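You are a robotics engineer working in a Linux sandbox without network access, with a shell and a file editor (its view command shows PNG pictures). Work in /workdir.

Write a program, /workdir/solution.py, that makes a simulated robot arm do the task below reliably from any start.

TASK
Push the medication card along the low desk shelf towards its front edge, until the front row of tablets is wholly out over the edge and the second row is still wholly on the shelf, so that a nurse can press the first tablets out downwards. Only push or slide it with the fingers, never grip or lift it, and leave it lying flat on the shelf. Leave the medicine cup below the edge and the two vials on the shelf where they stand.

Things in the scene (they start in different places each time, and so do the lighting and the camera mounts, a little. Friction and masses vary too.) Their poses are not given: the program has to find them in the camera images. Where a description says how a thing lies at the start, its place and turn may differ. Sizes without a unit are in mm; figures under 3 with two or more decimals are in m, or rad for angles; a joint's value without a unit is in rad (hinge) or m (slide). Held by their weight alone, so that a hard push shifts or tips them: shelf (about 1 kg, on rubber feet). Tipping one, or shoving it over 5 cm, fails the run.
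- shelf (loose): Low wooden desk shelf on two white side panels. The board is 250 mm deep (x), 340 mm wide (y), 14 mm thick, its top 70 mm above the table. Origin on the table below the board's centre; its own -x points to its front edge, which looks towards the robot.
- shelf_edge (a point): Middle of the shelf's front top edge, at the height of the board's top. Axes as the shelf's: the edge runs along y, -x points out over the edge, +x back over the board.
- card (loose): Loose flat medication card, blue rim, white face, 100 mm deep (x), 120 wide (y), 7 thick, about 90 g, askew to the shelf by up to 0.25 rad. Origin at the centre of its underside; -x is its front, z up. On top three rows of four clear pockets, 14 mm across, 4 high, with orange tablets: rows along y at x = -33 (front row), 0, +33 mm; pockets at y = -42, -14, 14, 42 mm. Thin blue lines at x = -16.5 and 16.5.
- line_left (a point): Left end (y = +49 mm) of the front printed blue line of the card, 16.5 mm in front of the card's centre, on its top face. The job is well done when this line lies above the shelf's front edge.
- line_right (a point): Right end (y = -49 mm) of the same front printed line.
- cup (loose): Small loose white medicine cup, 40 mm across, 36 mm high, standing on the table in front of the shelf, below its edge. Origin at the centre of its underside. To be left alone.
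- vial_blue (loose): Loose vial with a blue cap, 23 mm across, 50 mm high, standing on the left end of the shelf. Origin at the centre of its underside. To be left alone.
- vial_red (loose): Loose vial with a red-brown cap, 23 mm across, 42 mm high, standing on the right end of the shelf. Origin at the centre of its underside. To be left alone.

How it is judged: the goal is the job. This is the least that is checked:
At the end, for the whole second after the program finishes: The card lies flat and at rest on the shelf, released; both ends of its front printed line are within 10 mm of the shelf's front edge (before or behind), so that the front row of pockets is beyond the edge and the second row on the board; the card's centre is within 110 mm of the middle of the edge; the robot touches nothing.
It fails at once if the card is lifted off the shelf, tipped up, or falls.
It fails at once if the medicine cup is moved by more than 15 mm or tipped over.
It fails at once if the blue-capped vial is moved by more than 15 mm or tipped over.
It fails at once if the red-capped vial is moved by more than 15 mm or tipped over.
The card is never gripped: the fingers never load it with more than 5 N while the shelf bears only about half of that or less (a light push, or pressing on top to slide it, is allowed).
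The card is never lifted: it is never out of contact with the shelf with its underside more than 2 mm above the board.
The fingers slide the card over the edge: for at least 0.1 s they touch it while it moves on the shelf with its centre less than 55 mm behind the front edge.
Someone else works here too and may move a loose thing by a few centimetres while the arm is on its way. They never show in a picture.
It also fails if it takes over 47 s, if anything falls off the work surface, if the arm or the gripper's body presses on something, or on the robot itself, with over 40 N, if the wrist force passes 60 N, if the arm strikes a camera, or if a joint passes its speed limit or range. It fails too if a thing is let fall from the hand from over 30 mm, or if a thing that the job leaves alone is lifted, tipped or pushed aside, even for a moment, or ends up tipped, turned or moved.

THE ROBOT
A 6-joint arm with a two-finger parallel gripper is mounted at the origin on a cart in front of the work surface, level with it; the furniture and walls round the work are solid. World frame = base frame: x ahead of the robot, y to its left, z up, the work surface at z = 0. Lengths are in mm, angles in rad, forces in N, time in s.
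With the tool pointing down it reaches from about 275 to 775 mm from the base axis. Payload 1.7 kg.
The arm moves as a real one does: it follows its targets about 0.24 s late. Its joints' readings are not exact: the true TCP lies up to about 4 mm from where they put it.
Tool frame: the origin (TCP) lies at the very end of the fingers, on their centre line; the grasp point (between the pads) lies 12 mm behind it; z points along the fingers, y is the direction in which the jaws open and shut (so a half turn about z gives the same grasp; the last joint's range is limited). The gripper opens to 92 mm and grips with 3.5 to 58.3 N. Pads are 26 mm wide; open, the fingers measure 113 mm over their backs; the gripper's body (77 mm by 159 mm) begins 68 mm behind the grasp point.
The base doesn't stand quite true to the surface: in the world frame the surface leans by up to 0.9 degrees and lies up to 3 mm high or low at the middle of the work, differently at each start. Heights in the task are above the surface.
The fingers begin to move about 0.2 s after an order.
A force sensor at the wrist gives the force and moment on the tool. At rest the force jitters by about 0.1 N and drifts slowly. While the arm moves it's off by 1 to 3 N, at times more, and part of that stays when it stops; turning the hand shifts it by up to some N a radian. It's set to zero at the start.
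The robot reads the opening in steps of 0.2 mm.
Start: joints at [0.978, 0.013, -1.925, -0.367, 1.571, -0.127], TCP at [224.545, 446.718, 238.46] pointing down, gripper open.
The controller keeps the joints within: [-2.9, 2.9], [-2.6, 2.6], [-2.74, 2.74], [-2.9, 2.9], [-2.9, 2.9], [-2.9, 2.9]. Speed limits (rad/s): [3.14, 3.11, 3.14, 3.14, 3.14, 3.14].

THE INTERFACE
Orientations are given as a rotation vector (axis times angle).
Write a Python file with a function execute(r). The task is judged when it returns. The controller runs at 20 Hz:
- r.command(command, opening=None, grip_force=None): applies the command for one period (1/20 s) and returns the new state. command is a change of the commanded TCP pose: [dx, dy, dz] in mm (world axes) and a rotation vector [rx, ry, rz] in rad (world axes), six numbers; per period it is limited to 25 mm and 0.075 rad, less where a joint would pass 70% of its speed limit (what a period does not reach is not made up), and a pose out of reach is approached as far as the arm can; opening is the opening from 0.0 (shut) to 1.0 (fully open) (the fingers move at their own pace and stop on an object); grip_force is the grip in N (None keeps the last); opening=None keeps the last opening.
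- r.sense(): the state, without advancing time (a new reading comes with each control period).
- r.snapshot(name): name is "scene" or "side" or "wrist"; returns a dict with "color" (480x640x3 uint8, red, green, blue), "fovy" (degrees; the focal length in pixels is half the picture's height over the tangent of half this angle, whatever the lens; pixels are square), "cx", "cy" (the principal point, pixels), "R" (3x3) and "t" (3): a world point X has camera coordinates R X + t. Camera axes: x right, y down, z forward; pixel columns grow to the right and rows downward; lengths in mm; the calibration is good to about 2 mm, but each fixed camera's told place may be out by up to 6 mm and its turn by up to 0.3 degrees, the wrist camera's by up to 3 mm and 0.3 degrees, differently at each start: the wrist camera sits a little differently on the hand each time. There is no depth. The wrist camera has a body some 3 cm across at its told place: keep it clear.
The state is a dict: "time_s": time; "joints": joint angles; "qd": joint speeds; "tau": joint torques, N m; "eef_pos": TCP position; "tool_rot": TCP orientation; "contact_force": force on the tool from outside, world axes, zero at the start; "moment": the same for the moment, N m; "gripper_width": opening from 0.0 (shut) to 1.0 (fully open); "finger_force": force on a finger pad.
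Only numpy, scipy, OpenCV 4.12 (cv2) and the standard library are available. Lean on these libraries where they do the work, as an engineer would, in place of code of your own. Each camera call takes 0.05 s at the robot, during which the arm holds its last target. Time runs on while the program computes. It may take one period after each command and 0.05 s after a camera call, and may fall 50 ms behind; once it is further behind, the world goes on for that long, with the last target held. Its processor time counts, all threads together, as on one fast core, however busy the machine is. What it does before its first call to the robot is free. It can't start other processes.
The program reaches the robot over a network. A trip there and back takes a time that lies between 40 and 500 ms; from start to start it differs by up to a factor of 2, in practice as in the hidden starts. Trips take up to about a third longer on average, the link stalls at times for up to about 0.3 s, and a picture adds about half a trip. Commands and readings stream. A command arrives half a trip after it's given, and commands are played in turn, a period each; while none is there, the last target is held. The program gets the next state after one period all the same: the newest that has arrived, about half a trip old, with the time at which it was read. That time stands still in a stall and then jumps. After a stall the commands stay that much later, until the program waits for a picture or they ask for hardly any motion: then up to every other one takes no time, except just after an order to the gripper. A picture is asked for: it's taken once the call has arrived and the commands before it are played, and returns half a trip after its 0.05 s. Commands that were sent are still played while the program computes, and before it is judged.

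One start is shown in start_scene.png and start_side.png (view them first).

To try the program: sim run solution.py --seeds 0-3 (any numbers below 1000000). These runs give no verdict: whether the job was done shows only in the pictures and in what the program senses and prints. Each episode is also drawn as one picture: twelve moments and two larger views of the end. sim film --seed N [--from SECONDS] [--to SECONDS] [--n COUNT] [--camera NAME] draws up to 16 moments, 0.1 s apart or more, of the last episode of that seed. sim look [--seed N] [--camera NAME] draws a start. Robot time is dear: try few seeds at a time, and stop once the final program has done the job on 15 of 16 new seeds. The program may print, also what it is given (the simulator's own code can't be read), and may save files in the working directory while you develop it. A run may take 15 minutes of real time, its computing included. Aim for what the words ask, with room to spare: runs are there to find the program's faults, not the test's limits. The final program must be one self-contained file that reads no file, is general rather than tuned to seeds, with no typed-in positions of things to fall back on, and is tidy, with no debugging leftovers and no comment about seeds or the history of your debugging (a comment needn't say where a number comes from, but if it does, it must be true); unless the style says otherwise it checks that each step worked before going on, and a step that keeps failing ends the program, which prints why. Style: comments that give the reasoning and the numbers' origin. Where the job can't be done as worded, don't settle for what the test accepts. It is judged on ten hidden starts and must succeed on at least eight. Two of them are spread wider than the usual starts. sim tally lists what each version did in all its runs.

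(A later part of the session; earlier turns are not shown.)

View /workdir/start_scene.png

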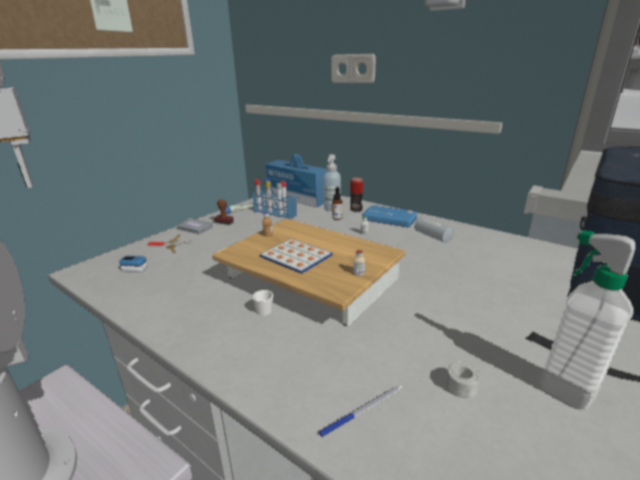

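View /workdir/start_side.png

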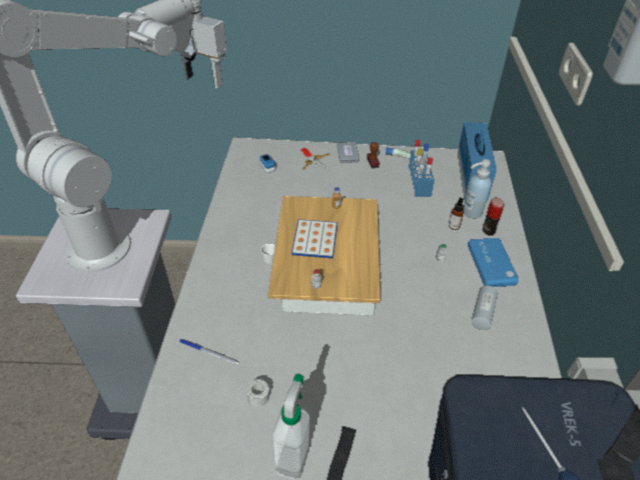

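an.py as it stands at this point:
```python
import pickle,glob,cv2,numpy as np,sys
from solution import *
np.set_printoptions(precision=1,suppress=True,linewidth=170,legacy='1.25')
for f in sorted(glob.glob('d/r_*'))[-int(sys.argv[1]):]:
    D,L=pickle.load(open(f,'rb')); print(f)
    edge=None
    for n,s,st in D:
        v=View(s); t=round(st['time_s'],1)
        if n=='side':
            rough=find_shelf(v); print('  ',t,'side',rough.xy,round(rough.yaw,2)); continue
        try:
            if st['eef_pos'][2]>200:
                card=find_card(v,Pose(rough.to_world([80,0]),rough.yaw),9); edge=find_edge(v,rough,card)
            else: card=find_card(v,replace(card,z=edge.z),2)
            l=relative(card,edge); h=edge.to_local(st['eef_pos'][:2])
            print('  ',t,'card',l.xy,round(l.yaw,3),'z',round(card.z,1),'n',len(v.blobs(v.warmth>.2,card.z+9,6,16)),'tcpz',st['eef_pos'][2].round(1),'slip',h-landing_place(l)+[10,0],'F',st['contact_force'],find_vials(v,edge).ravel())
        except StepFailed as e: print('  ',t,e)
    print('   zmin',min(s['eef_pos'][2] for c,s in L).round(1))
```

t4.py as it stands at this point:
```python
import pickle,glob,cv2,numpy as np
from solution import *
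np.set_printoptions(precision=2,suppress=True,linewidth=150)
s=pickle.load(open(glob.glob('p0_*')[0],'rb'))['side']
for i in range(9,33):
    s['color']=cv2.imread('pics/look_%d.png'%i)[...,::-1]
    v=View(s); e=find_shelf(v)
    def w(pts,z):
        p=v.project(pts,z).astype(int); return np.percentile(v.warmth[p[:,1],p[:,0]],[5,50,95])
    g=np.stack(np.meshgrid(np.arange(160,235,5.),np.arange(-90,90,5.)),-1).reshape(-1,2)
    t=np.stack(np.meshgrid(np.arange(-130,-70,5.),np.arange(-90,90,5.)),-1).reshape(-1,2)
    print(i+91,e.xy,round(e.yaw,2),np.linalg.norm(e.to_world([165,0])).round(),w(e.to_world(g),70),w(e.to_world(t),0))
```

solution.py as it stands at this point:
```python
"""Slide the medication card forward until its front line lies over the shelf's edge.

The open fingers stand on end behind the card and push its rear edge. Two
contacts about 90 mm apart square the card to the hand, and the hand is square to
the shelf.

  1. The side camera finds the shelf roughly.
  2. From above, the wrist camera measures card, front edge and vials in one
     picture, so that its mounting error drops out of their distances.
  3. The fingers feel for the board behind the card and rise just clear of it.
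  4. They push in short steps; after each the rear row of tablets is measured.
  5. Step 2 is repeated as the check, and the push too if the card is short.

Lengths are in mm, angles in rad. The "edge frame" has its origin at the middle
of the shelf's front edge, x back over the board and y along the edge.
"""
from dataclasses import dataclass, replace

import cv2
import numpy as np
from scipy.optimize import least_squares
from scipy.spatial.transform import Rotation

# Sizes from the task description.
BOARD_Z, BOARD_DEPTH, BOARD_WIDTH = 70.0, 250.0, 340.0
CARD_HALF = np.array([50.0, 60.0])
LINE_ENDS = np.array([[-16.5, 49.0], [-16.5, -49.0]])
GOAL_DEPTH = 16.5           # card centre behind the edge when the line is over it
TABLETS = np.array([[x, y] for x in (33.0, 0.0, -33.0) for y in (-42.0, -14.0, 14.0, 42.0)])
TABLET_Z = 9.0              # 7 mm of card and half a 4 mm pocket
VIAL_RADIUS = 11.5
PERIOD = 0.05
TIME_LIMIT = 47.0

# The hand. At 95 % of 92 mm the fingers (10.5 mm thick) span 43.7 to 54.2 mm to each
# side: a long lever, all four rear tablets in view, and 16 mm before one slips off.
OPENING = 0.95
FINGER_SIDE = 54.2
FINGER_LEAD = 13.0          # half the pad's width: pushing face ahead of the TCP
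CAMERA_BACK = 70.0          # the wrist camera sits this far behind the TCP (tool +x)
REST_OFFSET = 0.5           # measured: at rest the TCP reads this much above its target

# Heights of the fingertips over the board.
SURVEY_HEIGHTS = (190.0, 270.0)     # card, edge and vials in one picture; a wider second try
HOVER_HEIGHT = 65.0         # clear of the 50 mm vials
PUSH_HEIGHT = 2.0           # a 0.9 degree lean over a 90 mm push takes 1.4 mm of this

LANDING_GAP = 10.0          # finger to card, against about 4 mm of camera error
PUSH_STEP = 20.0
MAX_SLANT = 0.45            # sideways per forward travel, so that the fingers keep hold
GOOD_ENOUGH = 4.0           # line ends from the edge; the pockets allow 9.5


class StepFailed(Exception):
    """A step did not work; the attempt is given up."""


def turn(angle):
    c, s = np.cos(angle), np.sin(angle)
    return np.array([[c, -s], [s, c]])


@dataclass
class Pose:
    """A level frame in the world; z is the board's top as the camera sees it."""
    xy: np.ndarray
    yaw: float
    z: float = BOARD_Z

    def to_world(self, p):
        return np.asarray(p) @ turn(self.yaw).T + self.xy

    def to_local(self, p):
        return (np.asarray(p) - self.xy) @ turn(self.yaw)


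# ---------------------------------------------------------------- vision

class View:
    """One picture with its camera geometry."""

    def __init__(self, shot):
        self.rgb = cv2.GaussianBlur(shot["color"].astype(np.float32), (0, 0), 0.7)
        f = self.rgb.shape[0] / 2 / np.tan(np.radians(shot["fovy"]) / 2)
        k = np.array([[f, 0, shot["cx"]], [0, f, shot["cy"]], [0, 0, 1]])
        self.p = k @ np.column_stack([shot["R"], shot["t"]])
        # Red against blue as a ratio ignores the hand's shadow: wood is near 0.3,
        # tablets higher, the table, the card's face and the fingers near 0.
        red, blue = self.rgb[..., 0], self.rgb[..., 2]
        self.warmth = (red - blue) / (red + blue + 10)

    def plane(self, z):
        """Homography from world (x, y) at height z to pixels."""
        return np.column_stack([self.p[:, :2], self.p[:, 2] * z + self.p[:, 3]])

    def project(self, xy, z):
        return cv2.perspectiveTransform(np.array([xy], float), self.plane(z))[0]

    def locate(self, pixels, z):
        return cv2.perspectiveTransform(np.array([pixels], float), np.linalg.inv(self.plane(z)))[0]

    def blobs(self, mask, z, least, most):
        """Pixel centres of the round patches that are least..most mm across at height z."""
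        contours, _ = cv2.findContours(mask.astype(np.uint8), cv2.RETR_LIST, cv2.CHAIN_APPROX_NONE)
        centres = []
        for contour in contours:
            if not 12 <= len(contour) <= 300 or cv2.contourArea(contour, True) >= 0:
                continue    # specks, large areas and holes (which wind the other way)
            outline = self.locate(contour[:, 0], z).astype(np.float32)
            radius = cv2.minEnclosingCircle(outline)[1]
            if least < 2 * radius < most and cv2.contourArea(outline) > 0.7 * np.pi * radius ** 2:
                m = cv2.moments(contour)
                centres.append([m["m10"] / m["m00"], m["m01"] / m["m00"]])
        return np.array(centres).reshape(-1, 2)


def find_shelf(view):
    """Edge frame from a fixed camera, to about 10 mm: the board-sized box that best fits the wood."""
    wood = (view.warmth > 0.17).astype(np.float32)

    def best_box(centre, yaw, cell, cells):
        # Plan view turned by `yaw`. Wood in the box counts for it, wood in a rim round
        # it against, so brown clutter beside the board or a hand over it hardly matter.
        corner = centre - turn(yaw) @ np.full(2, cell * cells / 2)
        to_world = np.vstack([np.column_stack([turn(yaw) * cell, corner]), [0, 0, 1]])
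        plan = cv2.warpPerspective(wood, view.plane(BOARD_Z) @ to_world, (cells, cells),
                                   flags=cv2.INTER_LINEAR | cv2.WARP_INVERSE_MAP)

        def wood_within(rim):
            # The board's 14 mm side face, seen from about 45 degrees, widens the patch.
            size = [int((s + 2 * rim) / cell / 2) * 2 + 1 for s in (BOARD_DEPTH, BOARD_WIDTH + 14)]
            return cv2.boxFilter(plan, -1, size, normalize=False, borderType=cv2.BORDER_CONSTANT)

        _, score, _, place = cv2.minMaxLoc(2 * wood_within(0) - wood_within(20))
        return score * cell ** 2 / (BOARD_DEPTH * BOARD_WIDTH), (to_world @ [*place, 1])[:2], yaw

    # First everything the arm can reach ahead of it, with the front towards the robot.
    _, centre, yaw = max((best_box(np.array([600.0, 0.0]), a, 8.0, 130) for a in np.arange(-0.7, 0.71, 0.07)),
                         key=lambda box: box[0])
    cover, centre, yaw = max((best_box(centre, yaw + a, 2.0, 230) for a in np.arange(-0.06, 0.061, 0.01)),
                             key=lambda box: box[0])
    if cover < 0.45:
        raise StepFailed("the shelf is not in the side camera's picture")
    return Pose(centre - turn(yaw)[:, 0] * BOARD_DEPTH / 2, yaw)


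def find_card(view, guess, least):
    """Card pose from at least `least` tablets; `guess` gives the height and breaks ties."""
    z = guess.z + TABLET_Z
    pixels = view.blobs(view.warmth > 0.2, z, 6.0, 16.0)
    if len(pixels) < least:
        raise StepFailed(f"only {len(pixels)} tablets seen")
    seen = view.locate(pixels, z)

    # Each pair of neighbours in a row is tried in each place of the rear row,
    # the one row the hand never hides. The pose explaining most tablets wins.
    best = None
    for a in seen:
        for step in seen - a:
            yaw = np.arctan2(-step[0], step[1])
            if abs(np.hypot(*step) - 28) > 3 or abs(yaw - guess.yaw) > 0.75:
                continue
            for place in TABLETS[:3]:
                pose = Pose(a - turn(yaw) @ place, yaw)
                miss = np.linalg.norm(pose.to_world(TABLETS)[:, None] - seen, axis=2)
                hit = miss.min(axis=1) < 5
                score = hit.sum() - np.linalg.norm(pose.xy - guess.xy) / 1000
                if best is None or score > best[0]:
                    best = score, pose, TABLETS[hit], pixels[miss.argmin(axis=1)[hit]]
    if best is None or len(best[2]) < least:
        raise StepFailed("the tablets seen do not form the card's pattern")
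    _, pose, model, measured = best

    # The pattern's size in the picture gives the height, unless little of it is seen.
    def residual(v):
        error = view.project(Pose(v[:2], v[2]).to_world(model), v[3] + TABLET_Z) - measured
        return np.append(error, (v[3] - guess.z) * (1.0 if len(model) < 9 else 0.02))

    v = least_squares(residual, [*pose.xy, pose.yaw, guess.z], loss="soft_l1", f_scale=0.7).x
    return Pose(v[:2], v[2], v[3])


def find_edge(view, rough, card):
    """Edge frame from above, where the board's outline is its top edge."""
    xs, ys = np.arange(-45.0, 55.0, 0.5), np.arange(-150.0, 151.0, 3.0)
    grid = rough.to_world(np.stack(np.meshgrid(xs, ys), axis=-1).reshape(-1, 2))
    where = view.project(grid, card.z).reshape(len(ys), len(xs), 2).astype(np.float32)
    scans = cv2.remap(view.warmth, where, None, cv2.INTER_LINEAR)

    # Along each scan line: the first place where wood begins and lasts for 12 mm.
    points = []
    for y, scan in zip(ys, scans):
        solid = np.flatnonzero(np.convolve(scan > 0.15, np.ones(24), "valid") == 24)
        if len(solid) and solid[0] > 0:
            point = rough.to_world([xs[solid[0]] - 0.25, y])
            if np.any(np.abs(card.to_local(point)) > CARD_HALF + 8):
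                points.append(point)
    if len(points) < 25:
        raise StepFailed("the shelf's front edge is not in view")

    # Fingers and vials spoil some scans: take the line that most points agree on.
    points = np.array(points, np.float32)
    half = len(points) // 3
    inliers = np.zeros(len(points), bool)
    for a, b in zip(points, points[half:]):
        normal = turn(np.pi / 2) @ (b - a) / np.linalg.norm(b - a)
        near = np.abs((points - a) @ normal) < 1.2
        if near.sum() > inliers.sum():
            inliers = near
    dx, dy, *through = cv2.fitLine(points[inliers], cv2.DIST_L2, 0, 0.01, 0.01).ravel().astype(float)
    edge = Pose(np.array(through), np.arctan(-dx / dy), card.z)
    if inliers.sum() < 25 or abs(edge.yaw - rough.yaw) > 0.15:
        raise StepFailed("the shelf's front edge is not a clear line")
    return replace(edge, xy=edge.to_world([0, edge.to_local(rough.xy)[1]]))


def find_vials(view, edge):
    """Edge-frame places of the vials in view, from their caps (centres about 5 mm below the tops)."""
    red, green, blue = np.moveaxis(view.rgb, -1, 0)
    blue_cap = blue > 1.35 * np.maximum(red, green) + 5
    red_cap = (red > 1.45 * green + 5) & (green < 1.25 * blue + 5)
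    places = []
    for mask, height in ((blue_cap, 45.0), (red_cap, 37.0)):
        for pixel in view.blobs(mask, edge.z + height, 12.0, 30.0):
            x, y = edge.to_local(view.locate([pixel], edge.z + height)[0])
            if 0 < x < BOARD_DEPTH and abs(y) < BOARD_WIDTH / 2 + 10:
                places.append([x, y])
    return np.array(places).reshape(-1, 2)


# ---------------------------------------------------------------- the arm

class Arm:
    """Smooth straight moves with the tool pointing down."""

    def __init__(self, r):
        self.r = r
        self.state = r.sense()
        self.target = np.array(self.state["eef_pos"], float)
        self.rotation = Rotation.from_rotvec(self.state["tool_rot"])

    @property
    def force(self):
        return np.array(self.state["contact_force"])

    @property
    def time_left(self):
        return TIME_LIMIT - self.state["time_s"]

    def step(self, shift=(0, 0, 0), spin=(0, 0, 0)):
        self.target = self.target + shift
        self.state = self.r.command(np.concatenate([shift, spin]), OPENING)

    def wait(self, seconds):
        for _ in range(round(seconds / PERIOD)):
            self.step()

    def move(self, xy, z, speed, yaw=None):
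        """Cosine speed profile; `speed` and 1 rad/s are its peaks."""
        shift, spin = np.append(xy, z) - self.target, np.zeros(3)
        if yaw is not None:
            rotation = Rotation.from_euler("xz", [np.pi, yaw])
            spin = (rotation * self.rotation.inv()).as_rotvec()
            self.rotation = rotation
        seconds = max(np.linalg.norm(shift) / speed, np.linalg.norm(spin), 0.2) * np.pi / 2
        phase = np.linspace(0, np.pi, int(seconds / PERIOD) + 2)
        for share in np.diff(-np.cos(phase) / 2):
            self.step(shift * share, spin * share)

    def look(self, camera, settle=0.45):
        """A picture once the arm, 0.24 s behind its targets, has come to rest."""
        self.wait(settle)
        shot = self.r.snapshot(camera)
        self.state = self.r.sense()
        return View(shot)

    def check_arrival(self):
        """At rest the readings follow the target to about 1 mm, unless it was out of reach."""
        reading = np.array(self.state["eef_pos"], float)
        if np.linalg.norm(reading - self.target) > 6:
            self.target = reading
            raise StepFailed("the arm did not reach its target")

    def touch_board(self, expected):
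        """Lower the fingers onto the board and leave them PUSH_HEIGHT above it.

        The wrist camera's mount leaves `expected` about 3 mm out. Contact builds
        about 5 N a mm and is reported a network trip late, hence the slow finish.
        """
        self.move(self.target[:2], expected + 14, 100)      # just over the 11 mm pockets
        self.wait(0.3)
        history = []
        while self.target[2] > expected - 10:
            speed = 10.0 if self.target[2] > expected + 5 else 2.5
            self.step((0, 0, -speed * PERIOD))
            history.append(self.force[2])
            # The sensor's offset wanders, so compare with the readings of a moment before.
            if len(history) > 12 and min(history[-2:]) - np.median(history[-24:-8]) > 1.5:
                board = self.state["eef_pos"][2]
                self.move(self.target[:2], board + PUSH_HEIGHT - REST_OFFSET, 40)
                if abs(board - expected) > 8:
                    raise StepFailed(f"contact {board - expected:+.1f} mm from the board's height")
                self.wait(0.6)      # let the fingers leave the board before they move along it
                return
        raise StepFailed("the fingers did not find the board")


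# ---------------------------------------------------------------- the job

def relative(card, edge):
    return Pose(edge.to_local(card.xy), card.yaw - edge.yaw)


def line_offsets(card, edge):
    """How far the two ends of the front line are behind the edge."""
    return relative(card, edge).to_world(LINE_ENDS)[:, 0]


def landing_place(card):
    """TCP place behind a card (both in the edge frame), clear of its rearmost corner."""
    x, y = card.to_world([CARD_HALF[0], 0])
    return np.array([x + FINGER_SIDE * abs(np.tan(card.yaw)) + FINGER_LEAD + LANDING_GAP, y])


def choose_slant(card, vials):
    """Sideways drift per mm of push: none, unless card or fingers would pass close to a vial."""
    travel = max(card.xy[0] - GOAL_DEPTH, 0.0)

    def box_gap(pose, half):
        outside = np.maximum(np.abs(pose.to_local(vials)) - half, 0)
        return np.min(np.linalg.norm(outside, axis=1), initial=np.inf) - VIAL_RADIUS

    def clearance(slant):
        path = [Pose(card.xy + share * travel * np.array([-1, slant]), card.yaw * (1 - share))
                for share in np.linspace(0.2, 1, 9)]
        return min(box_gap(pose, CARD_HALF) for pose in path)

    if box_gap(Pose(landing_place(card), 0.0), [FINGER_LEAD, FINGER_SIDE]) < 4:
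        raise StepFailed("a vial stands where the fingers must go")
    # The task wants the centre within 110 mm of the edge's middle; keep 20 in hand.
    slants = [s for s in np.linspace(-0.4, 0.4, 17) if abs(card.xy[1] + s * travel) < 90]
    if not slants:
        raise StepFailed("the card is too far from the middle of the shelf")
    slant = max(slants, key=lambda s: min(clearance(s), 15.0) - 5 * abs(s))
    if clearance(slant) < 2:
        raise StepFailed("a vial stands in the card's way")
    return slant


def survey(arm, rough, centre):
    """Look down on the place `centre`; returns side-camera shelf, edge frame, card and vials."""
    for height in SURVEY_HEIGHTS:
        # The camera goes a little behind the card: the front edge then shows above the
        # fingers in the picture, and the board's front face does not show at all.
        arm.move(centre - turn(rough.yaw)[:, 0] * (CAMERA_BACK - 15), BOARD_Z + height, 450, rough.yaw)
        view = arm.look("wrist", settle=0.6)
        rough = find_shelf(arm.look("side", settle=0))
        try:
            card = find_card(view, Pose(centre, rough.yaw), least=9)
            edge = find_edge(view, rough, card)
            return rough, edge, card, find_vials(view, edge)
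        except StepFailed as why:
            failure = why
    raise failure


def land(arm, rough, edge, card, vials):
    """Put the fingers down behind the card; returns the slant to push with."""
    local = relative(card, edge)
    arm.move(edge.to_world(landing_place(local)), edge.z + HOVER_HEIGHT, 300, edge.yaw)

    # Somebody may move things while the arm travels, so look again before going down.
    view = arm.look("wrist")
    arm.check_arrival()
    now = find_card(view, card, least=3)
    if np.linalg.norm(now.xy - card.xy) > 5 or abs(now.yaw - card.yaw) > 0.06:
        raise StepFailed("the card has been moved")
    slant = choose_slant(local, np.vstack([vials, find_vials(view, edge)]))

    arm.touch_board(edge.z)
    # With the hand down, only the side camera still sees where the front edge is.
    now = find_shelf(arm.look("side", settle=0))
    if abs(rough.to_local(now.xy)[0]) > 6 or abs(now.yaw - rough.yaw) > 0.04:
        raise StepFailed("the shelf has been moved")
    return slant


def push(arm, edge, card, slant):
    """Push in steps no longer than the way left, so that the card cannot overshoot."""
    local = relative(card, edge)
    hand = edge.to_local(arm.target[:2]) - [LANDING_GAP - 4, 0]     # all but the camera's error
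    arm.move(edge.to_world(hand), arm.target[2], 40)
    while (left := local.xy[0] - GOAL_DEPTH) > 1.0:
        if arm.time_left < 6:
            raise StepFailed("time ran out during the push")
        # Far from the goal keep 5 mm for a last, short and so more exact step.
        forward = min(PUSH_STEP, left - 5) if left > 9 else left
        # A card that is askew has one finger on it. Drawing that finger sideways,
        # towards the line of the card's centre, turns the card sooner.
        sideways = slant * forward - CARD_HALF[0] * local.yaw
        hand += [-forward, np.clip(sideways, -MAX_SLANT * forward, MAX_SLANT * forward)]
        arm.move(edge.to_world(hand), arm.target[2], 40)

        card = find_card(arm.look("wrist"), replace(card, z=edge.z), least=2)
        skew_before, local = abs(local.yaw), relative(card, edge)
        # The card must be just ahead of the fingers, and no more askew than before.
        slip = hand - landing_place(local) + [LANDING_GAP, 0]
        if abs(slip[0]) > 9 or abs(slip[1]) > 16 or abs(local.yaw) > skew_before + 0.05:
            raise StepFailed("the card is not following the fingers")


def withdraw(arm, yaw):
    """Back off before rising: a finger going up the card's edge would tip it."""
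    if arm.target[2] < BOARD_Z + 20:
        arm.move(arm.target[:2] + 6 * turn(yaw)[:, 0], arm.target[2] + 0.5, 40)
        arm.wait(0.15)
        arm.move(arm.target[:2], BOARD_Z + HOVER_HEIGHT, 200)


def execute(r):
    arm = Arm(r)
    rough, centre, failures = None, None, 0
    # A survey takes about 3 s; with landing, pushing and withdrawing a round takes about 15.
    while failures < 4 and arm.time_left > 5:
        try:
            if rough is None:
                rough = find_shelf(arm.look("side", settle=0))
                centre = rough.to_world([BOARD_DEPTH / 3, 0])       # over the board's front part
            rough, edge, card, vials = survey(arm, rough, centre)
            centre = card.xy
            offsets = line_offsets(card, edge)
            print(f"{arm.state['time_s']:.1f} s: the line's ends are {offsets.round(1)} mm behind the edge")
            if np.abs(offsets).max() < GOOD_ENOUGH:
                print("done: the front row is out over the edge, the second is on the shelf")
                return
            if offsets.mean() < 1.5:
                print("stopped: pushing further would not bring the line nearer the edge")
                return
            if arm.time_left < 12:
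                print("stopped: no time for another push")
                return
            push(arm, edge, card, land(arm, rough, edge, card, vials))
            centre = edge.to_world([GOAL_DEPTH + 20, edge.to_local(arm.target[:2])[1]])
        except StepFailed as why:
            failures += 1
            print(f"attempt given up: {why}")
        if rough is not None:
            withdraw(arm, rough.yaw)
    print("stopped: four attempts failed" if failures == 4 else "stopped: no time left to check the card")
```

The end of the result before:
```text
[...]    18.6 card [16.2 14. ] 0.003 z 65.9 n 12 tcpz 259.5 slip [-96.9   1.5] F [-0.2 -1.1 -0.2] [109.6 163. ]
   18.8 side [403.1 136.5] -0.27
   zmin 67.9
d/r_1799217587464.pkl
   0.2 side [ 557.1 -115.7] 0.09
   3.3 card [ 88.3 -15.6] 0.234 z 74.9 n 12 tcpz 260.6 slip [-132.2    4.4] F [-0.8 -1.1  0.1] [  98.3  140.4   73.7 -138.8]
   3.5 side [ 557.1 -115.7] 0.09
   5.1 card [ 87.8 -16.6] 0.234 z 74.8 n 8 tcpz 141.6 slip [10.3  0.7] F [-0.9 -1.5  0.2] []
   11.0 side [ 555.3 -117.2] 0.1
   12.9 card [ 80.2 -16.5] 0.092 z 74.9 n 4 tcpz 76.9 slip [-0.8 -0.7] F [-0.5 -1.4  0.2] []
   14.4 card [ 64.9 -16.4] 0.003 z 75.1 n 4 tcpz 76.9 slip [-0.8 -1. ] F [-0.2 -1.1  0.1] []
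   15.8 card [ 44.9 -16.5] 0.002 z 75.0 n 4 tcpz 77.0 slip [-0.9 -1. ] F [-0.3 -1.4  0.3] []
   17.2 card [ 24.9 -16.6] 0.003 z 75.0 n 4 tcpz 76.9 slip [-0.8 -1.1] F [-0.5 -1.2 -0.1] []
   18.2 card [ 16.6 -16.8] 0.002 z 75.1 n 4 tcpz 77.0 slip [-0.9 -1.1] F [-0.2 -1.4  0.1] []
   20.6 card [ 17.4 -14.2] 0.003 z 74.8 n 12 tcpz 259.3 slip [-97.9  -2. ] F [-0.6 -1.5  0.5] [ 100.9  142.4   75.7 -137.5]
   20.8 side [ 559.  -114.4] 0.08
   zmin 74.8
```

```bash
cd /workdir; python3 -c "
import cv2,numpy as np
I=[cv2.imread('pics/film_9_%d.png'%i)[675:] for i in (102,111,112,115)]
cv2.imwrite('m.png',np.vstack(I))"
```

View /workdir/m.png

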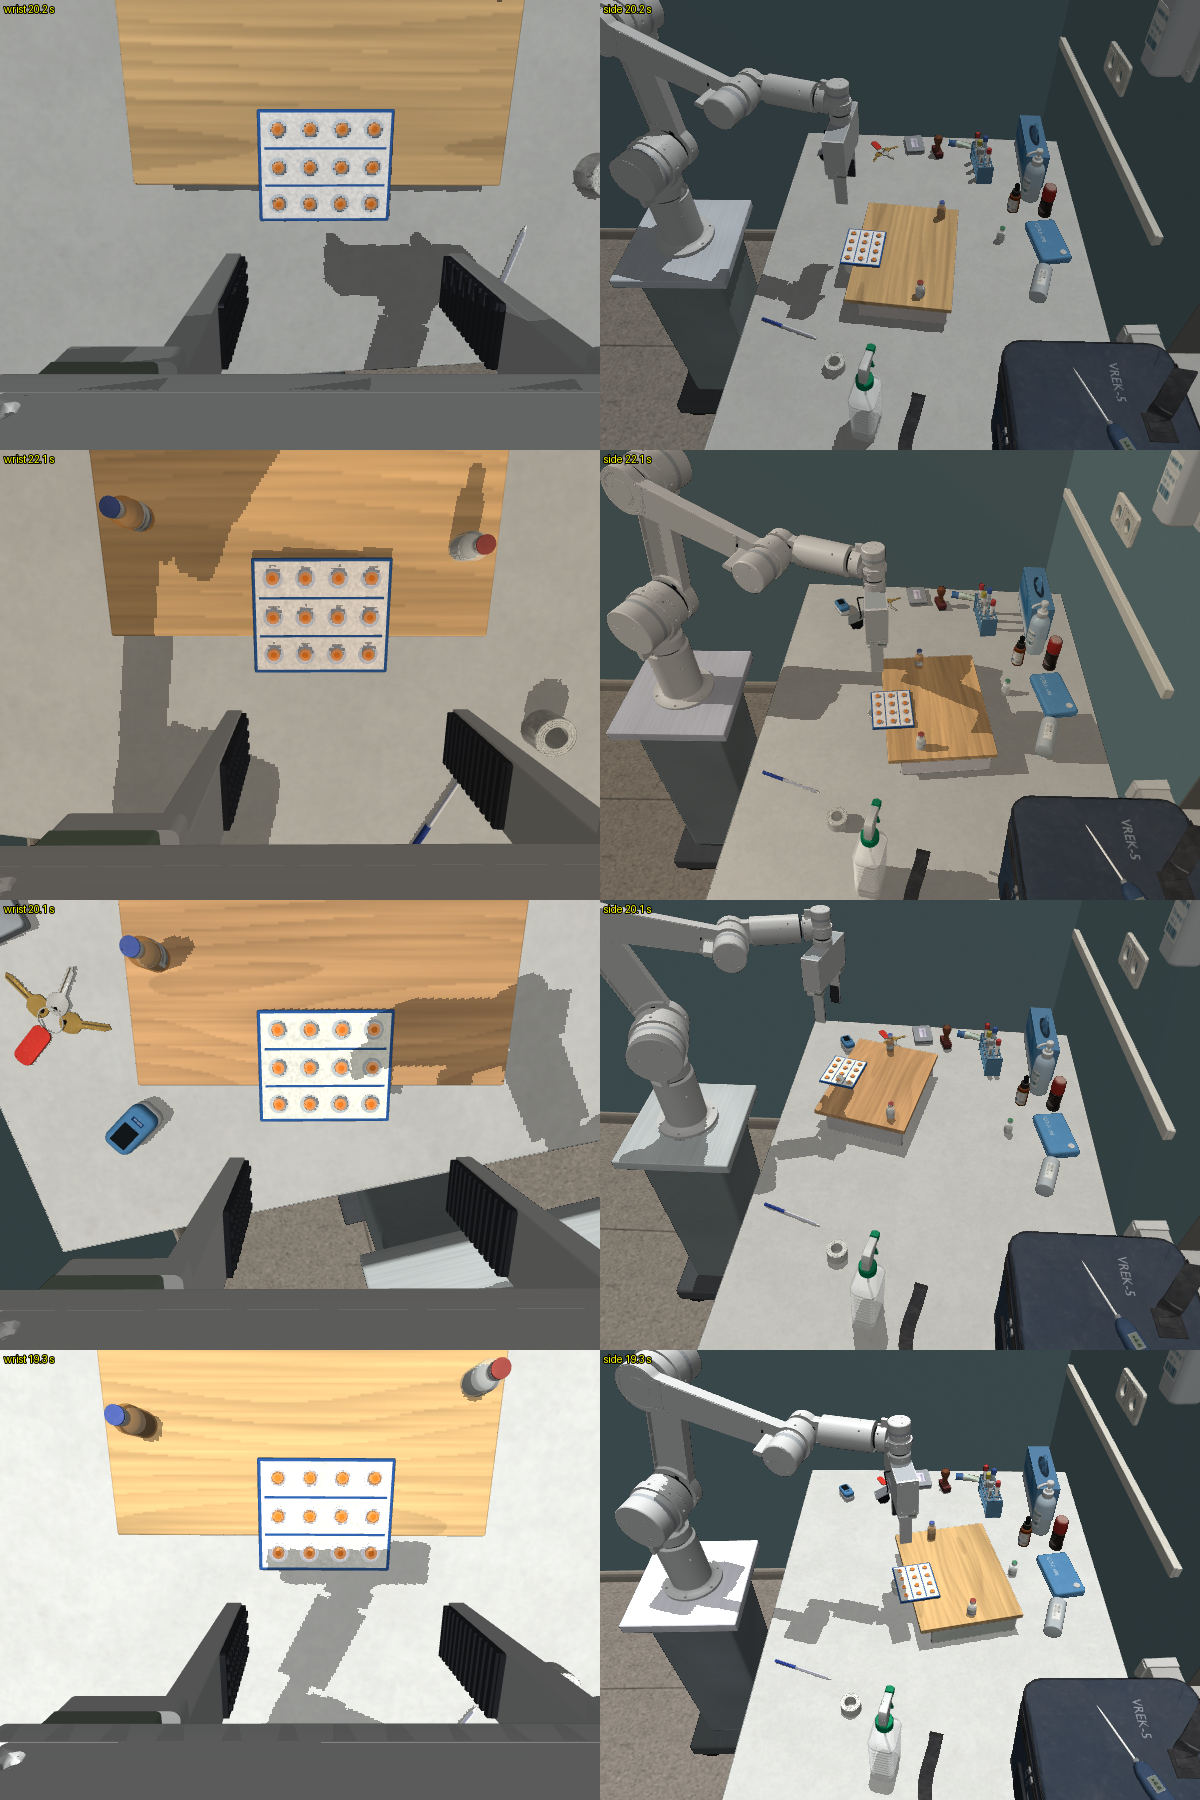

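```bash
cd /workdir; cat > dist.py <<'E'
import pickle,glob,cv2,numpy as np,sys
from solution import *
rows=[]
for f in sorted(glob.glob('d/r_*'))[-int(sys.argv[1]):]:
    D,L=pickle.load(open(f,'rb')); S=[View(s) for n,s,_ in D if n=='side']
    e=find_shelf(S[0]); c=S[0].project([e.to_world([100,0])],70)[0].astype(int)
    cr=lambda v:np.clip(v.warmth*300+100,0,255).astype(np.uint8)[c[1]-85:c[1]+85,c[0]-95:c[0]+95]
    rows.append(np.vstack([np.dstack([cr(S[0]),cr(x),cr(x)]) for x in (S[1],S[-1])]))
cv2.imwrite('m.png',cv2.resize(np.vstack([np.hstack(rows[i:i+8]) for i in range(0,len(rows),8)]),None,fx=1.3,fy=1.3))
E
python3 dist.py 6
cat solution.py - wrap.txt > inj.py <<'E'

_push=push; _n=[0]
def push(arm, edge, card, slant):
    global GOAL_DEPTH
    _n[0]+=1; print('slant',slant)
    GOAL_DEPTH = 24.0 if _n[0]==1 else 16.5
    try: _push(arm, edge, card, slant)
    finally: GOAL_DEPTH=16.5
_cs=choose_slant
def choose_slant(card, vials):
    if _n[0]==0: vials=np.vstack([vials,[12,card.xy[1]+74]])
    return _cs(card, vials)
E
sim run inj.py --seeds 119; python3 an.py 1
```

View /workdir/m.png

```text
seed 119: ran (33.93 s)
  peaks (forces smoothed over 0.04 s; joint_speed as a share of its limit): {'wrist_N': 11.35, 'joint_speed': 0.36}
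  printed:
    3.3 s: the line's ends are [83.3 59.5] mm behind the edge
    slant -0.4
    20.3 s: the line's ends are [6.6 6.7] mm behind the edge
    slant 0.0
    32.6 s: the line's ends are [-0.4 -0.6] mm behind the edge
    done: the front row is out over the edge, the second is on the shelf
seed 119 drawn, picture: /workdir/pics/film_10_119.png
1 run
d/r_1799217718096.pkl
   0.1 side [542.4 -54.4] -0.2
   3.1 card [ 87.4 -26.8] -0.245 z 71.7 n 12 tcpz 260.7 slip [-134.    39.6] F [-2.  -2.4  0. ] [ 144.3  146.7   90.9 -141.9]
   3.3 side [542.4 -54.4] -0.2
   5.0 card [ 88.2 -26.8] -0.242 z 72.5 n 9 tcpz 138.2 slip [9.  0.3] F [-2.1 -2.6  0.1] []
   10.6 side [542.4 -54.4] -0.2
   12.4 card [ 76.6 -30.5] -0.092 z 72.0 n 4 tcpz 74.2 slip [2.3 0.5] F [-1.5 -2.4  0. ] []
   13.9 card [ 61.6 -38.4] 0.004 z 72.0 n 4 tcpz 74.3 slip [1.8 0.3] F [-1.2 -2.4  0.3] []
   15.5 card [ 41.7 -46.4] 0.004 z 71.8 n 4 tcpz 74.3 slip [1.7 0.1] F [-1.4 -2.2  0.2] []
   16.7 card [ 29.  -51.5] 0.005 z 71.8 n 4 tcpz 74.3 slip [ 1.7 -0. ] F [-1.4 -2.6  0.4] []
   17.7 card [ 23.9 -53.7] 0.005 z 71.8 n 4 tcpz 74.2 slip [ 1.8 -0.1] F [-1.6 -2.4 -0. ] []
   20.1 card [ 23.1 -53.1] 0.0 z 71.5 n 12 tcpz 260.0 slip [-104.2   -0.6] F [-1.9 -2.4  0.1] [  92.8 -140.5]
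   20.3 side [542.4 -54.4] -0.2
   21.9 card [ 23.5 -53. ] 0.004 z 71.6 n 12 tcpz 137.8 slip [ 9.1 -0.3] F [-1.9 -2.3  0.4] [  88.1 -142.9]
   27.6 side [542.4 -54.4] -0.2
   29.0 card [ 18.6 -53.3] 0.006 z 71.6 n 4 tcpz 73.5 slip [1.7 1.3] F [-1.8 -2.5  0.3] []
   30.0 card [ 16.4 -53.9] 0.004 z 71.7 n 4 tcpz 73.6 slip [1.9 0.5] F [-1.5 -2.4 -0.2] []
   32.4 card [ 16.  -53.3] -0.003 z 71.5 n 12 tcpz 259.9 slip [-97.2   0.1] F [-1.2 -2.4  0.1] [  92.8 -140.5]
   32.6 side [542.4 -54.4] -0.2
   zmin 71.6
```

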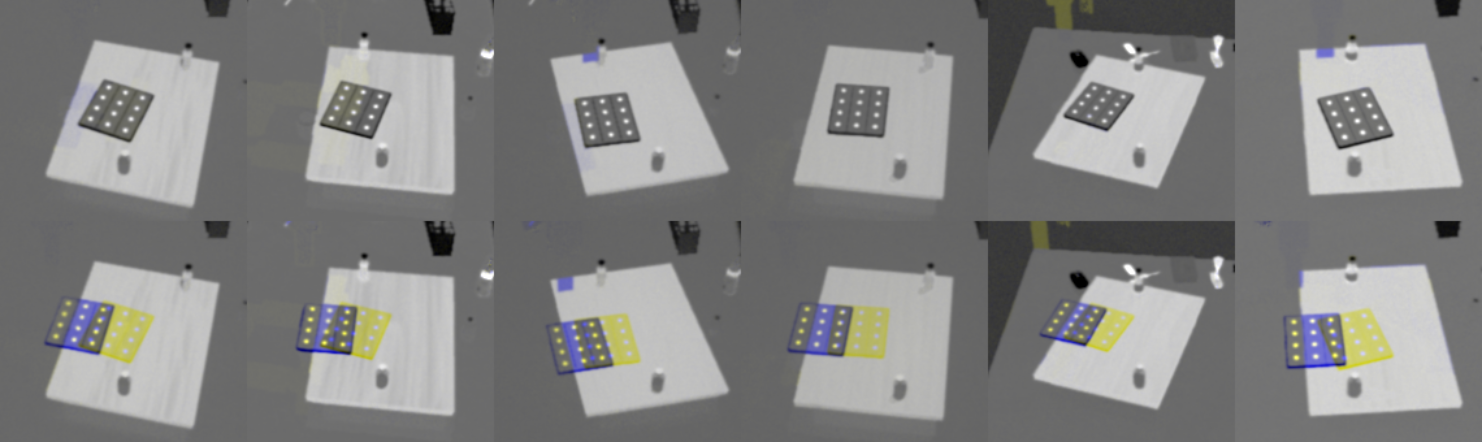

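```bash
cd /workdir; python3 - <<'E'
import cv2,numpy as np
o=[]
for i in range(9,33):
    im=cv2.imread('pics/look_%d.png'%i).astype(float)[360:470,10:70]; r,b=im[...,2].mean(),im[...,0].mean(); o.append(round((r-b)/(r+b+10),2))
print(o)
s=open('solution.py').read()
def rep(a,b):
    global s
    assert s.count(a)==1,a
    s=s.replace(a,b)
rep("    half = len(points) // 3\n","")
rep("points[half:]","points[len(points) // 3:]")
rep("if arm.target[2] < BOARD_Z + 20:","if arm.target[2] < BOARD_Z + HOVER_HEIGHT / 2:")
rep("arm.time_left > 5:","arm.time_left > 6:")
rep("arm.time_left < 12:","arm.time_left < 14:")
rep("# A survey takes about 3 s; with landing, pushing and withdrawing a round takes about 15.","# A survey takes about 3 s, a landing up to 8 s and a short push with withdrawal 4 s.")
rep("# First everything the arm can reach ahead of it, with the front towards the robot.","# Coarsely over a square metre ahead of the arm (front towards the robot), then finely.")
rep('''    wood = (view.warmth > 0.17).astype(np.float32)
''','''    wood = (view.warmth > 0.2).astype(np.float32)       # the brownish floor stays below this
''')
open('solution.py','w').write(s)
E
python3 t4.py | cut -c1-40 | head -24; python3 -m pyflakes solution.py; cat solution.py
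```

```text
[np.float64(0.09), np.float64(0.07), np.float64(0.06), np.float64(0.07), np.float64(0.06), np.float64(0.07), np.float64(0.07), np.float64(0.07), np.float64(0.06), np.float64(0.07), np.float64(0.08), np.float64(0.11), np.float64(0.08), np.float64(0.06), np.float64(0.07), np.float64(0.07), np.float64(0.06), np.float64(0.07), np.float64(0.06), np.float64(0.06), np.float64(0.07), np.float64(0.06), np.float64(0.08), np.float64(0.06)]
100 [462.58 -36.34] -0.24 627.0 [0.32 0.
101 [586.95 -59.25] 0.01 754.0 [0.32 0.3
102 [ 470.17 -154.94] -0.16 658.0 [0.26 
103 [ 552.63 -147.11] 0.21 723.0 [0.24 0
104 [524.85 -79.37] -0.2 696.0 [0.3  0.3
105 [399.07 104.71] 0.01 574.0 [0.29 0.3
106 [ 461.14 -231.54] -0.02 669.0 [0.31 
107 [ 472.75 -135.66] 0.16 645.0 [0.3  0
108 [543.69  10.38] -0.09 708.0 [0.3  0.
109 [519.24  92.93] -0.13 687.0 [0.29 0.
110 [490.99  16.5 ] -0.02 656.0 [0.31 0.
111 [ 538.53 -184.77] 0.08 724.0 [0.35 0
112 [401.17 126.8 ] -0.31 564.0 [0.33 0.
113 [ 558.2  -103.97] 0.06 729.0 [0.27 0
114 [ 481.77 -267.37] 0.12 691.0 [0.27 0
115 [593.63 -90.02] 0.2 758.0 [0.3  0.31
116 [455.62 -27.94] 0.22 617.0 [0.29 0.3
117 [535.05 -55.09] -0.09 703.0 [0.3  0.
118 [508.34 -13.47] -0.17 672.0 [0.32 0.
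119 [550.48 -74.48] -0.25 720.0 [0.28 0.
120 [ 463.7  -241.76] 0.11 666.0 [0.29 0
121 [ 561.11 -125.62] 0.06 735.0 [0.28 0
122 [445.15  -2.42] -0.14 609.0 [0.32 0.
123 [ 481.15 -120.85] -0.17 661.0 [0.32 
"""Slide the medication card forward until its front line lies over the shelf's edge.

The open fingers stand on end behind the card and push its rear edge. Two
contacts about 90 mm apart square the card to the hand, and the hand is square to
the shelf.

  1. The side camera finds the shelf roughly.
  2. From above, the wrist camera measures card, front edge and vials in one
     picture, so that its mounting error drops out of their distances.
  3. The fingers feel for the board behind the card and rise just clear of it.
  4. They push in short steps; after each the rear row of tablets is measured.
  5. Step 2 is repeated as the check, and the push too if the card is short.

Lengths are in mm, angles in rad. The "edge frame" has its origin at the middle
of the shelf's front edge, x back over the board and y along the edge.
"""
from dataclasses import dataclass, replace

import cv2
import numpy as np
from scipy.optimize import least_squares
from scipy.spatial.transform import Rotation

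# Sizes from the task description.
BOARD_Z, BOARD_DEPTH, BOARD_WIDTH = 70.0, 250.0, 340.0
CARD_HALF = np.array([50.0, 60.0])
LINE_ENDS = np.array([[-16.5, 49.0], [-16.5, -49.0]])
GOAL_DEPTH = 16.5           # card centre behind the edge when the line is over it
TABLETS = np.array([[x, y] for x in (33.0, 0.0, -33.0) for y in (-42.0, -14.0, 14.0, 42.0)])
TABLET_Z = 9.0              # 7 mm of card and half a 4 mm pocket
VIAL_RADIUS = 11.5
PERIOD = 0.05
TIME_LIMIT = 47.0

# The hand. At 95 % of 92 mm the fingers (10.5 mm thick) span 43.7 to 54.2 mm to each
# side: a long lever, all four rear tablets in view, and 16 mm before one slips off.
OPENING = 0.95
FINGER_SIDE = 54.2
FINGER_LEAD = 13.0          # half the pad's width: pushing face ahead of the TCP
CAMERA_BACK = 70.0          # the wrist camera sits this far behind the TCP (tool +x)
REST_OFFSET = 0.5           # measured: at rest the TCP reads this much above its target

# Heights of the fingertips over the board.
SURVEY_HEIGHTS = (190.0, 270.0)     # card, edge and vials in one picture; a wider second try
HOVER_HEIGHT = 65.0         # clear of the 50 mm vials
PUSH_HEIGHT = 2.0           # a 0.9 degree lean over a 90 mm push takes 1.4 mm of this

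LANDING_GAP = 10.0          # finger to card, against about 4 mm of camera error
PUSH_STEP = 20.0
MAX_SLANT = 0.45            # sideways per forward travel, so that the fingers keep hold
GOOD_ENOUGH = 4.0           # line ends from the edge; the pockets allow 9.5


class StepFailed(Exception):
    """A step did not work; the attempt is given up."""


def turn(angle):
    c, s = np.cos(angle), np.sin(angle)
    return np.array([[c, -s], [s, c]])


@dataclass
class Pose:
    """A level frame in the world; z is the board's top as the camera sees it."""
    xy: np.ndarray
    yaw: float
    z: float = BOARD_Z

    def to_world(self, p):
        return np.asarray(p) @ turn(self.yaw).T + self.xy

    def to_local(self, p):
        return (np.asarray(p) - self.xy) @ turn(self.yaw)


# ---------------------------------------------------------------- vision

class View:
    """One picture with its camera geometry."""

    def __init__(self, shot):
        self.rgb = cv2.GaussianBlur(shot["color"].astype(np.float32), (0, 0), 0.7)
        f = self.rgb.shape[0] / 2 / np.tan(np.radians(shot["fovy"]) / 2)
        k = np.array([[f, 0, shot["cx"]], [0, f, shot["cy"]], [0, 0, 1]])
        self.p = k @ np.column_stack([shot["R"], shot["t"]])
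        # Red against blue as a ratio ignores the hand's shadow: wood is near 0.3,
        # tablets higher, the table, the card's face and the fingers near 0.
        red, blue = self.rgb[..., 0], self.rgb[..., 2]
        self.warmth = (red - blue) / (red + blue + 10)

    def plane(self, z):
        """Homography from world (x, y) at height z to pixels."""
        return np.column_stack([self.p[:, :2], self.p[:, 2] * z + self.p[:, 3]])

    def project(self, xy, z):
        return cv2.perspectiveTransform(np.array([xy], float), self.plane(z))[0]

    def locate(self, pixels, z):
        return cv2.perspectiveTransform(np.array([pixels], float), np.linalg.inv(self.plane(z)))[0]

    def blobs(self, mask, z, least, most):
        """Pixel centres of the round patches that are least..most mm across at height z."""
        contours, _ = cv2.findContours(mask.astype(np.uint8), cv2.RETR_LIST, cv2.CHAIN_APPROX_NONE)
        centres = []
        for contour in contours:
            if not 12 <= len(contour) <= 300 or cv2.contourArea(contour, True) >= 0:
                continue    # specks, large areas and holes (which wind the other way)
            outline = self.locate(contour[:, 0], z).astype(np.float32)
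            radius = cv2.minEnclosingCircle(outline)[1]
            if least < 2 * radius < most and cv2.contourArea(outline) > 0.7 * np.pi * radius ** 2:
                m = cv2.moments(contour)
                centres.append([m["m10"] / m["m00"], m["m01"] / m["m00"]])
        return np.array(centres).reshape(-1, 2)


def find_shelf(view):
    """Edge frame from a fixed camera, to about 10 mm: the board-sized box that best fits the wood."""
    wood = (view.warmth > 0.2).astype(np.float32)       # the brownish floor stays below this

    def best_box(centre, yaw, cell, cells):
        # Plan view turned by `yaw`. Wood in the box counts for it, wood in a rim round
        # it against, so brown clutter beside the board or a hand over it hardly matter.
        corner = centre - turn(yaw) @ np.full(2, cell * cells / 2)
        to_world = np.vstack([np.column_stack([turn(yaw) * cell, corner]), [0, 0, 1]])
        plan = cv2.warpPerspective(wood, view.plane(BOARD_Z) @ to_world, (cells, cells),
                                   flags=cv2.INTER_LINEAR | cv2.WARP_INVERSE_MAP)

        def wood_within(rim):
            # The board's 14 mm side face, seen from about 45 degrees, widens the patch.
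            size = [int((s + 2 * rim) / cell / 2) * 2 + 1 for s in (BOARD_DEPTH, BOARD_WIDTH + 14)]
            return cv2.boxFilter(plan, -1, size, normalize=False, borderType=cv2.BORDER_CONSTANT)

        _, score, _, place = cv2.minMaxLoc(2 * wood_within(0) - wood_within(20))
        return score * cell ** 2 / (BOARD_DEPTH * BOARD_WIDTH), (to_world @ [*place, 1])[:2], yaw

    # Coarsely over a square metre ahead of the arm (front towards the robot), then finely.
    _, centre, yaw = max((best_box(np.array([600.0, 0.0]), a, 8.0, 130) for a in np.arange(-0.7, 0.71, 0.07)),
                         key=lambda box: box[0])
    cover, centre, yaw = max((best_box(centre, yaw + a, 2.0, 230) for a in np.arange(-0.06, 0.061, 0.01)),
                             key=lambda box: box[0])
    if cover < 0.45:
        raise StepFailed("the shelf is not in the side camera's picture")
    return Pose(centre - turn(yaw)[:, 0] * BOARD_DEPTH / 2, yaw)


def find_card(view, guess, least):
    """Card pose from at least `least` tablets; `guess` gives the height and breaks ties."""
    z = guess.z + TABLET_Z
    pixels = view.blobs(view.warmth > 0.2, z, 6.0, 16.0)
    if len(pixels) < least:
        raise StepFailed(f"only {len(pixels)} tablets seen")
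    seen = view.locate(pixels, z)

    # Each pair of neighbours in a row is tried in each place of the rear row,
    # the one row the hand never hides. The pose explaining most tablets wins.
    best = None
    for a in seen:
        for step in seen - a:
            yaw = np.arctan2(-step[0], step[1])
            if abs(np.hypot(*step) - 28) > 3 or abs(yaw - guess.yaw) > 0.75:
                continue
            for place in TABLETS[:3]:
                pose = Pose(a - turn(yaw) @ place, yaw)
                miss = np.linalg.norm(pose.to_world(TABLETS)[:, None] - seen, axis=2)
                hit = miss.min(axis=1) < 5
                score = hit.sum() - np.linalg.norm(pose.xy - guess.xy) / 1000
                if best is None or score > best[0]:
                    best = score, pose, TABLETS[hit], pixels[miss.argmin(axis=1)[hit]]
    if best is None or len(best[2]) < least:
        raise StepFailed("the tablets seen do not form the card's pattern")
    _, pose, model, measured = best

    # The pattern's size in the picture gives the height, unless little of it is seen.
    def residual(v):
        error = view.project(Pose(v[:2], v[2]).to_world(model), v[3] + TABLET_Z) - measured
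        return np.append(error, (v[3] - guess.z) * (1.0 if len(model) < 9 else 0.02))

    v = least_squares(residual, [*pose.xy, pose.yaw, guess.z], loss="soft_l1", f_scale=0.7).x
    return Pose(v[:2], v[2], v[3])


def find_edge(view, rough, card):
    """Edge frame from above, where the board's outline is its top edge."""
    xs, ys = np.arange(-45.0, 55.0, 0.5), np.arange(-150.0, 151.0, 3.0)
    grid = rough.to_world(np.stack(np.meshgrid(xs, ys), axis=-1).reshape(-1, 2))
    where = view.project(grid, card.z).reshape(len(ys), len(xs), 2).astype(np.float32)
    scans = cv2.remap(view.warmth, where, None, cv2.INTER_LINEAR)

    # Along each scan line: the first place where wood begins and lasts for 12 mm.
    points = []
    for y, scan in zip(ys, scans):
        solid = np.flatnonzero(np.convolve(scan > 0.15, np.ones(24), "valid") == 24)
        if len(solid) and solid[0] > 0:
            point = rough.to_world([xs[solid[0]] - 0.25, y])
            if np.any(np.abs(card.to_local(point)) > CARD_HALF + 8):
                points.append(point)
    if len(points) < 25:
        raise StepFailed("the shelf's front edge is not in view")

    # Fingers and vials spoil some scans: take the line that most points agree on.
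    points = np.array(points, np.float32)
    inliers = np.zeros(len(points), bool)
    for a, b in zip(points, points[len(points) // 3:]):
        normal = turn(np.pi / 2) @ (b - a) / np.linalg.norm(b - a)
        near = np.abs((points - a) @ normal) < 1.2
        if near.sum() > inliers.sum():
            inliers = near
    dx, dy, *through = cv2.fitLine(points[inliers], cv2.DIST_L2, 0, 0.01, 0.01).ravel().astype(float)
    edge = Pose(np.array(through), np.arctan(-dx / dy), card.z)
    if inliers.sum() < 25 or abs(edge.yaw - rough.yaw) > 0.15:
        raise StepFailed("the shelf's front edge is not a clear line")
    return replace(edge, xy=edge.to_world([0, edge.to_local(rough.xy)[1]]))


def find_vials(view, edge):
    """Edge-frame places of the vials in view, from their caps (centres about 5 mm below the tops)."""
    red, green, blue = np.moveaxis(view.rgb, -1, 0)
    blue_cap = blue > 1.35 * np.maximum(red, green) + 5
    red_cap = (red > 1.45 * green + 5) & (green < 1.25 * blue + 5)
    places = []
    for mask, height in ((blue_cap, 45.0), (red_cap, 37.0)):
        for pixel in view.blobs(mask, edge.z + height, 12.0, 30.0):
            x, y = edge.to_local(view.locate([pixel], edge.z + height)[0])
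            if 0 < x < BOARD_DEPTH and abs(y) < BOARD_WIDTH / 2 + 10:
                places.append([x, y])
    return np.array(places).reshape(-1, 2)


# ---------------------------------------------------------------- the arm

class Arm:
    """Smooth straight moves with the tool pointing down."""

    def __init__(self, r):
        self.r = r
        self.state = r.sense()
        self.target = np.array(self.state["eef_pos"], float)
        self.rotation = Rotation.from_rotvec(self.state["tool_rot"])

    @property
    def force(self):
        return np.array(self.state["contact_force"])

    @property
    def time_left(self):
        return TIME_LIMIT - self.state["time_s"]

    def step(self, shift=(0, 0, 0), spin=(0, 0, 0)):
        self.target = self.target + shift
        self.state = self.r.command(np.concatenate([shift, spin]), OPENING)

    def wait(self, seconds):
        for _ in range(round(seconds / PERIOD)):
            self.step()

    def move(self, xy, z, speed, yaw=None):
        """Cosine speed profile; `speed` and 1 rad/s are its peaks."""
        shift, spin = np.append(xy, z) - self.target, np.zeros(3)
        if yaw is not None:
            rotation = Rotation.from_euler("xz", [np.pi, yaw])
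            spin = (rotation * self.rotation.inv()).as_rotvec()
            self.rotation = rotation
        seconds = max(np.linalg.norm(shift) / speed, np.linalg.norm(spin), 0.2) * np.pi / 2
        phase = np.linspace(0, np.pi, int(seconds / PERIOD) + 2)
        for share in np.diff(-np.cos(phase) / 2):
            self.step(shift * share, spin * share)

    def look(self, camera, settle=0.45):
        """A picture once the arm, 0.24 s behind its targets, has come to rest."""
        self.wait(settle)
        shot = self.r.snapshot(camera)
        self.state = self.r.sense()
        return View(shot)

    def check_arrival(self):
        """At rest the readings follow the target to about 1 mm, unless it was out of reach."""
        reading = np.array(self.state["eef_pos"], float)
        if np.linalg.norm(reading - self.target) > 6:
            self.target = reading
            raise StepFailed("the arm did not reach its target")

    def touch_board(self, expected):
        """Lower the fingers onto the board and leave them PUSH_HEIGHT above it.

        The wrist camera's mount leaves `expected` about 3 mm out. Contact builds
        about 5 N a mm and is reported a network trip late, hence the slow finish.
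        """
        self.move(self.target[:2], expected + 14, 100)      # just over the 11 mm pockets
        self.wait(0.3)
        history = []
        while self.target[2] > expected - 10:
            speed = 10.0 if self.target[2] > expected + 5 else 2.5
            self.step((0, 0, -speed * PERIOD))
            history.append(self.force[2])
            # The sensor's offset wanders, so compare with the readings of a moment before.
            if len(history) > 12 and min(history[-2:]) - np.median(history[-24:-8]) > 1.5:
                board = self.state["eef_pos"][2]
                self.move(self.target[:2], board + PUSH_HEIGHT - REST_OFFSET, 40)
                if abs(board - expected) > 8:
                    raise StepFailed(f"contact {board - expected:+.1f} mm from the board's height")
                self.wait(0.6)      # let the fingers leave the board before they move along it
                return
        raise StepFailed("the fingers did not find the board")


# ---------------------------------------------------------------- the job

def relative(card, edge):
    return Pose(edge.to_local(card.xy), card.yaw - edge.yaw)


def line_offsets(card, edge):
    """How far the two ends of the front line are behind the edge."""
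    return relative(card, edge).to_world(LINE_ENDS)[:, 0]


def landing_place(card):
    """TCP place behind a card (both in the edge frame), clear of its rearmost corner."""
    x, y = card.to_world([CARD_HALF[0], 0])
    return np.array([x + FINGER_SIDE * abs(np.tan(card.yaw)) + FINGER_LEAD + LANDING_GAP, y])


def choose_slant(card, vials):
    """Sideways drift per mm of push: none, unless card or fingers would pass close to a vial."""
    travel = max(card.xy[0] - GOAL_DEPTH, 0.0)

    def box_gap(pose, half):
        outside = np.maximum(np.abs(pose.to_local(vials)) - half, 0)
        return np.min(np.linalg.norm(outside, axis=1), initial=np.inf) - VIAL_RADIUS

    def clearance(slant):
        path = [Pose(card.xy + share * travel * np.array([-1, slant]), card.yaw * (1 - share))
                for share in np.linspace(0.2, 1, 9)]
        return min(box_gap(pose, CARD_HALF) for pose in path)

    if box_gap(Pose(landing_place(card), 0.0), [FINGER_LEAD, FINGER_SIDE]) < 4:
        raise StepFailed("a vial stands where the fingers must go")
    # The task wants the centre within 110 mm of the edge's middle; keep 20 in hand.
    slants = [s for s in np.linspace(-0.4, 0.4, 17) if abs(card.xy[1] + s * travel) < 90]
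    if not slants:
        raise StepFailed("the card is too far from the middle of the shelf")
    slant = max(slants, key=lambda s: min(clearance(s), 15.0) - 5 * abs(s))
    if clearance(slant) < 2:
        raise StepFailed("a vial stands in the card's way")
    return slant


def survey(arm, rough, centre):
    """Look down on the place `centre`; returns side-camera shelf, edge frame, card and vials."""
    for height in SURVEY_HEIGHTS:
        # The camera goes a little behind the card: the front edge then shows above the
        # fingers in the picture, and the board's front face does not show at all.
        arm.move(centre - turn(rough.yaw)[:, 0] * (CAMERA_BACK - 15), BOARD_Z + height, 450, rough.yaw)
        view = arm.look("wrist", settle=0.6)
        rough = find_shelf(arm.look("side", settle=0))
        try:
            card = find_card(view, Pose(centre, rough.yaw), least=9)
            edge = find_edge(view, rough, card)
            return rough, edge, card, find_vials(view, edge)
        except StepFailed as why:
            failure = why
    raise failure


def land(arm, rough, edge, card, vials):
    """Put the fingers down behind the card; returns the slant to push with."""
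    local = relative(card, edge)
    arm.move(edge.to_world(landing_place(local)), edge.z + HOVER_HEIGHT, 300, edge.yaw)

    # Somebody may move things while the arm travels, so look again before going down.
    view = arm.look("wrist")
    arm.check_arrival()
    now = find_card(view, card, least=3)
    if np.linalg.norm(now.xy - card.xy) > 5 or abs(now.yaw - card.yaw) > 0.06:
        raise StepFailed("the card has been moved")
    slant = choose_slant(local, np.vstack([vials, find_vials(view, edge)]))

    arm.touch_board(edge.z)
    # With the hand down, only the side camera still sees where the front edge is.
    now = find_shelf(arm.look("side", settle=0))
    if abs(rough.to_local(now.xy)[0]) > 6 or abs(now.yaw - rough.yaw) > 0.04:
        raise StepFailed("the shelf has been moved")
    return slant


def push(arm, edge, card, slant):
    """Push in steps no longer than the way left, so that the card cannot overshoot."""
    local = relative(card, edge)
    hand = edge.to_local(arm.target[:2]) - [LANDING_GAP - 4, 0]     # all but the camera's error
    arm.move(edge.to_world(hand), arm.target[2], 40)
    while (left := local.xy[0] - GOAL_DEPTH) > 1.0:
        if arm.time_left < 6:
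            raise StepFailed("time ran out during the push")
        # Far from the goal keep 5 mm for a last, short and so more exact step.
        forward = min(PUSH_STEP, left - 5) if left > 9 else left
        # A card that is askew has one finger on it. Drawing that finger sideways,
        # towards the line of the card's centre, turns the card sooner.
        sideways = slant * forward - CARD_HALF[0] * local.yaw
        hand += [-forward, np.clip(sideways, -MAX_SLANT * forward, MAX_SLANT * forward)]
        arm.move(edge.to_world(hand), arm.target[2], 40)

        card = find_card(arm.look("wrist"), replace(card, z=edge.z), least=2)
        skew_before, local = abs(local.yaw), relative(card, edge)
        # The card must be just ahead of the fingers, and no more askew than before.
        slip = hand - landing_place(local) + [LANDING_GAP, 0]
        if abs(slip[0]) > 9 or abs(slip[1]) > 16 or abs(local.yaw) > skew_before + 0.05:
            raise StepFailed("the card is not following the fingers")


def withdraw(arm, yaw):
    """Back off before rising: a finger going up the card's edge would tip it."""
    if arm.target[2] < BOARD_Z + HOVER_HEIGHT / 2:
        arm.move(arm.target[:2] + 6 * turn(yaw)[:, 0], arm.target[2] + 0.5, 40)
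        arm.wait(0.15)
        arm.move(arm.target[:2], BOARD_Z + HOVER_HEIGHT, 200)


def execute(r):
    arm = Arm(r)
    rough, centre, failures = None, None, 0
    # A survey takes about 3 s, a landing up to 8 s and a short push with withdrawal 4 s.
    while failures < 4 and arm.time_left > 6:
        try:
            if rough is None:
                rough = find_shelf(arm.look("side", settle=0))
                centre = rough.to_world([BOARD_DEPTH / 3, 0])       # over the board's front part
            rough, edge, card, vials = survey(arm, rough, centre)
            centre = card.xy
            offsets = line_offsets(card, edge)
            print(f"{arm.state['time_s']:.1f} s: the line's ends are {offsets.round(1)} mm behind the edge")
            if np.abs(offsets).max() < GOOD_ENOUGH:
                print("done: the front row is out over the edge, the second is on the shelf")
                return
            if offsets.mean() < 1.5:
                print("stopped: pushing further would not bring the line nearer the edge")
                return
            if arm.time_left < 14:
                print("stopped: no time for another push")
                return
            push(arm, edge, card, land(arm, rough, edge, card, vials))
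            centre = edge.to_world([GOAL_DEPTH + 20, edge.to_local(arm.target[:2])[1]])
        except StepFailed as why:
            failures += 1
            print(f"attempt given up: {why}")
        if rough is not None:
            withdraw(arm, rough.yaw)
    print("stopped: four attempts failed" if failures == 4 else "stopped: no time left to check the card")
```

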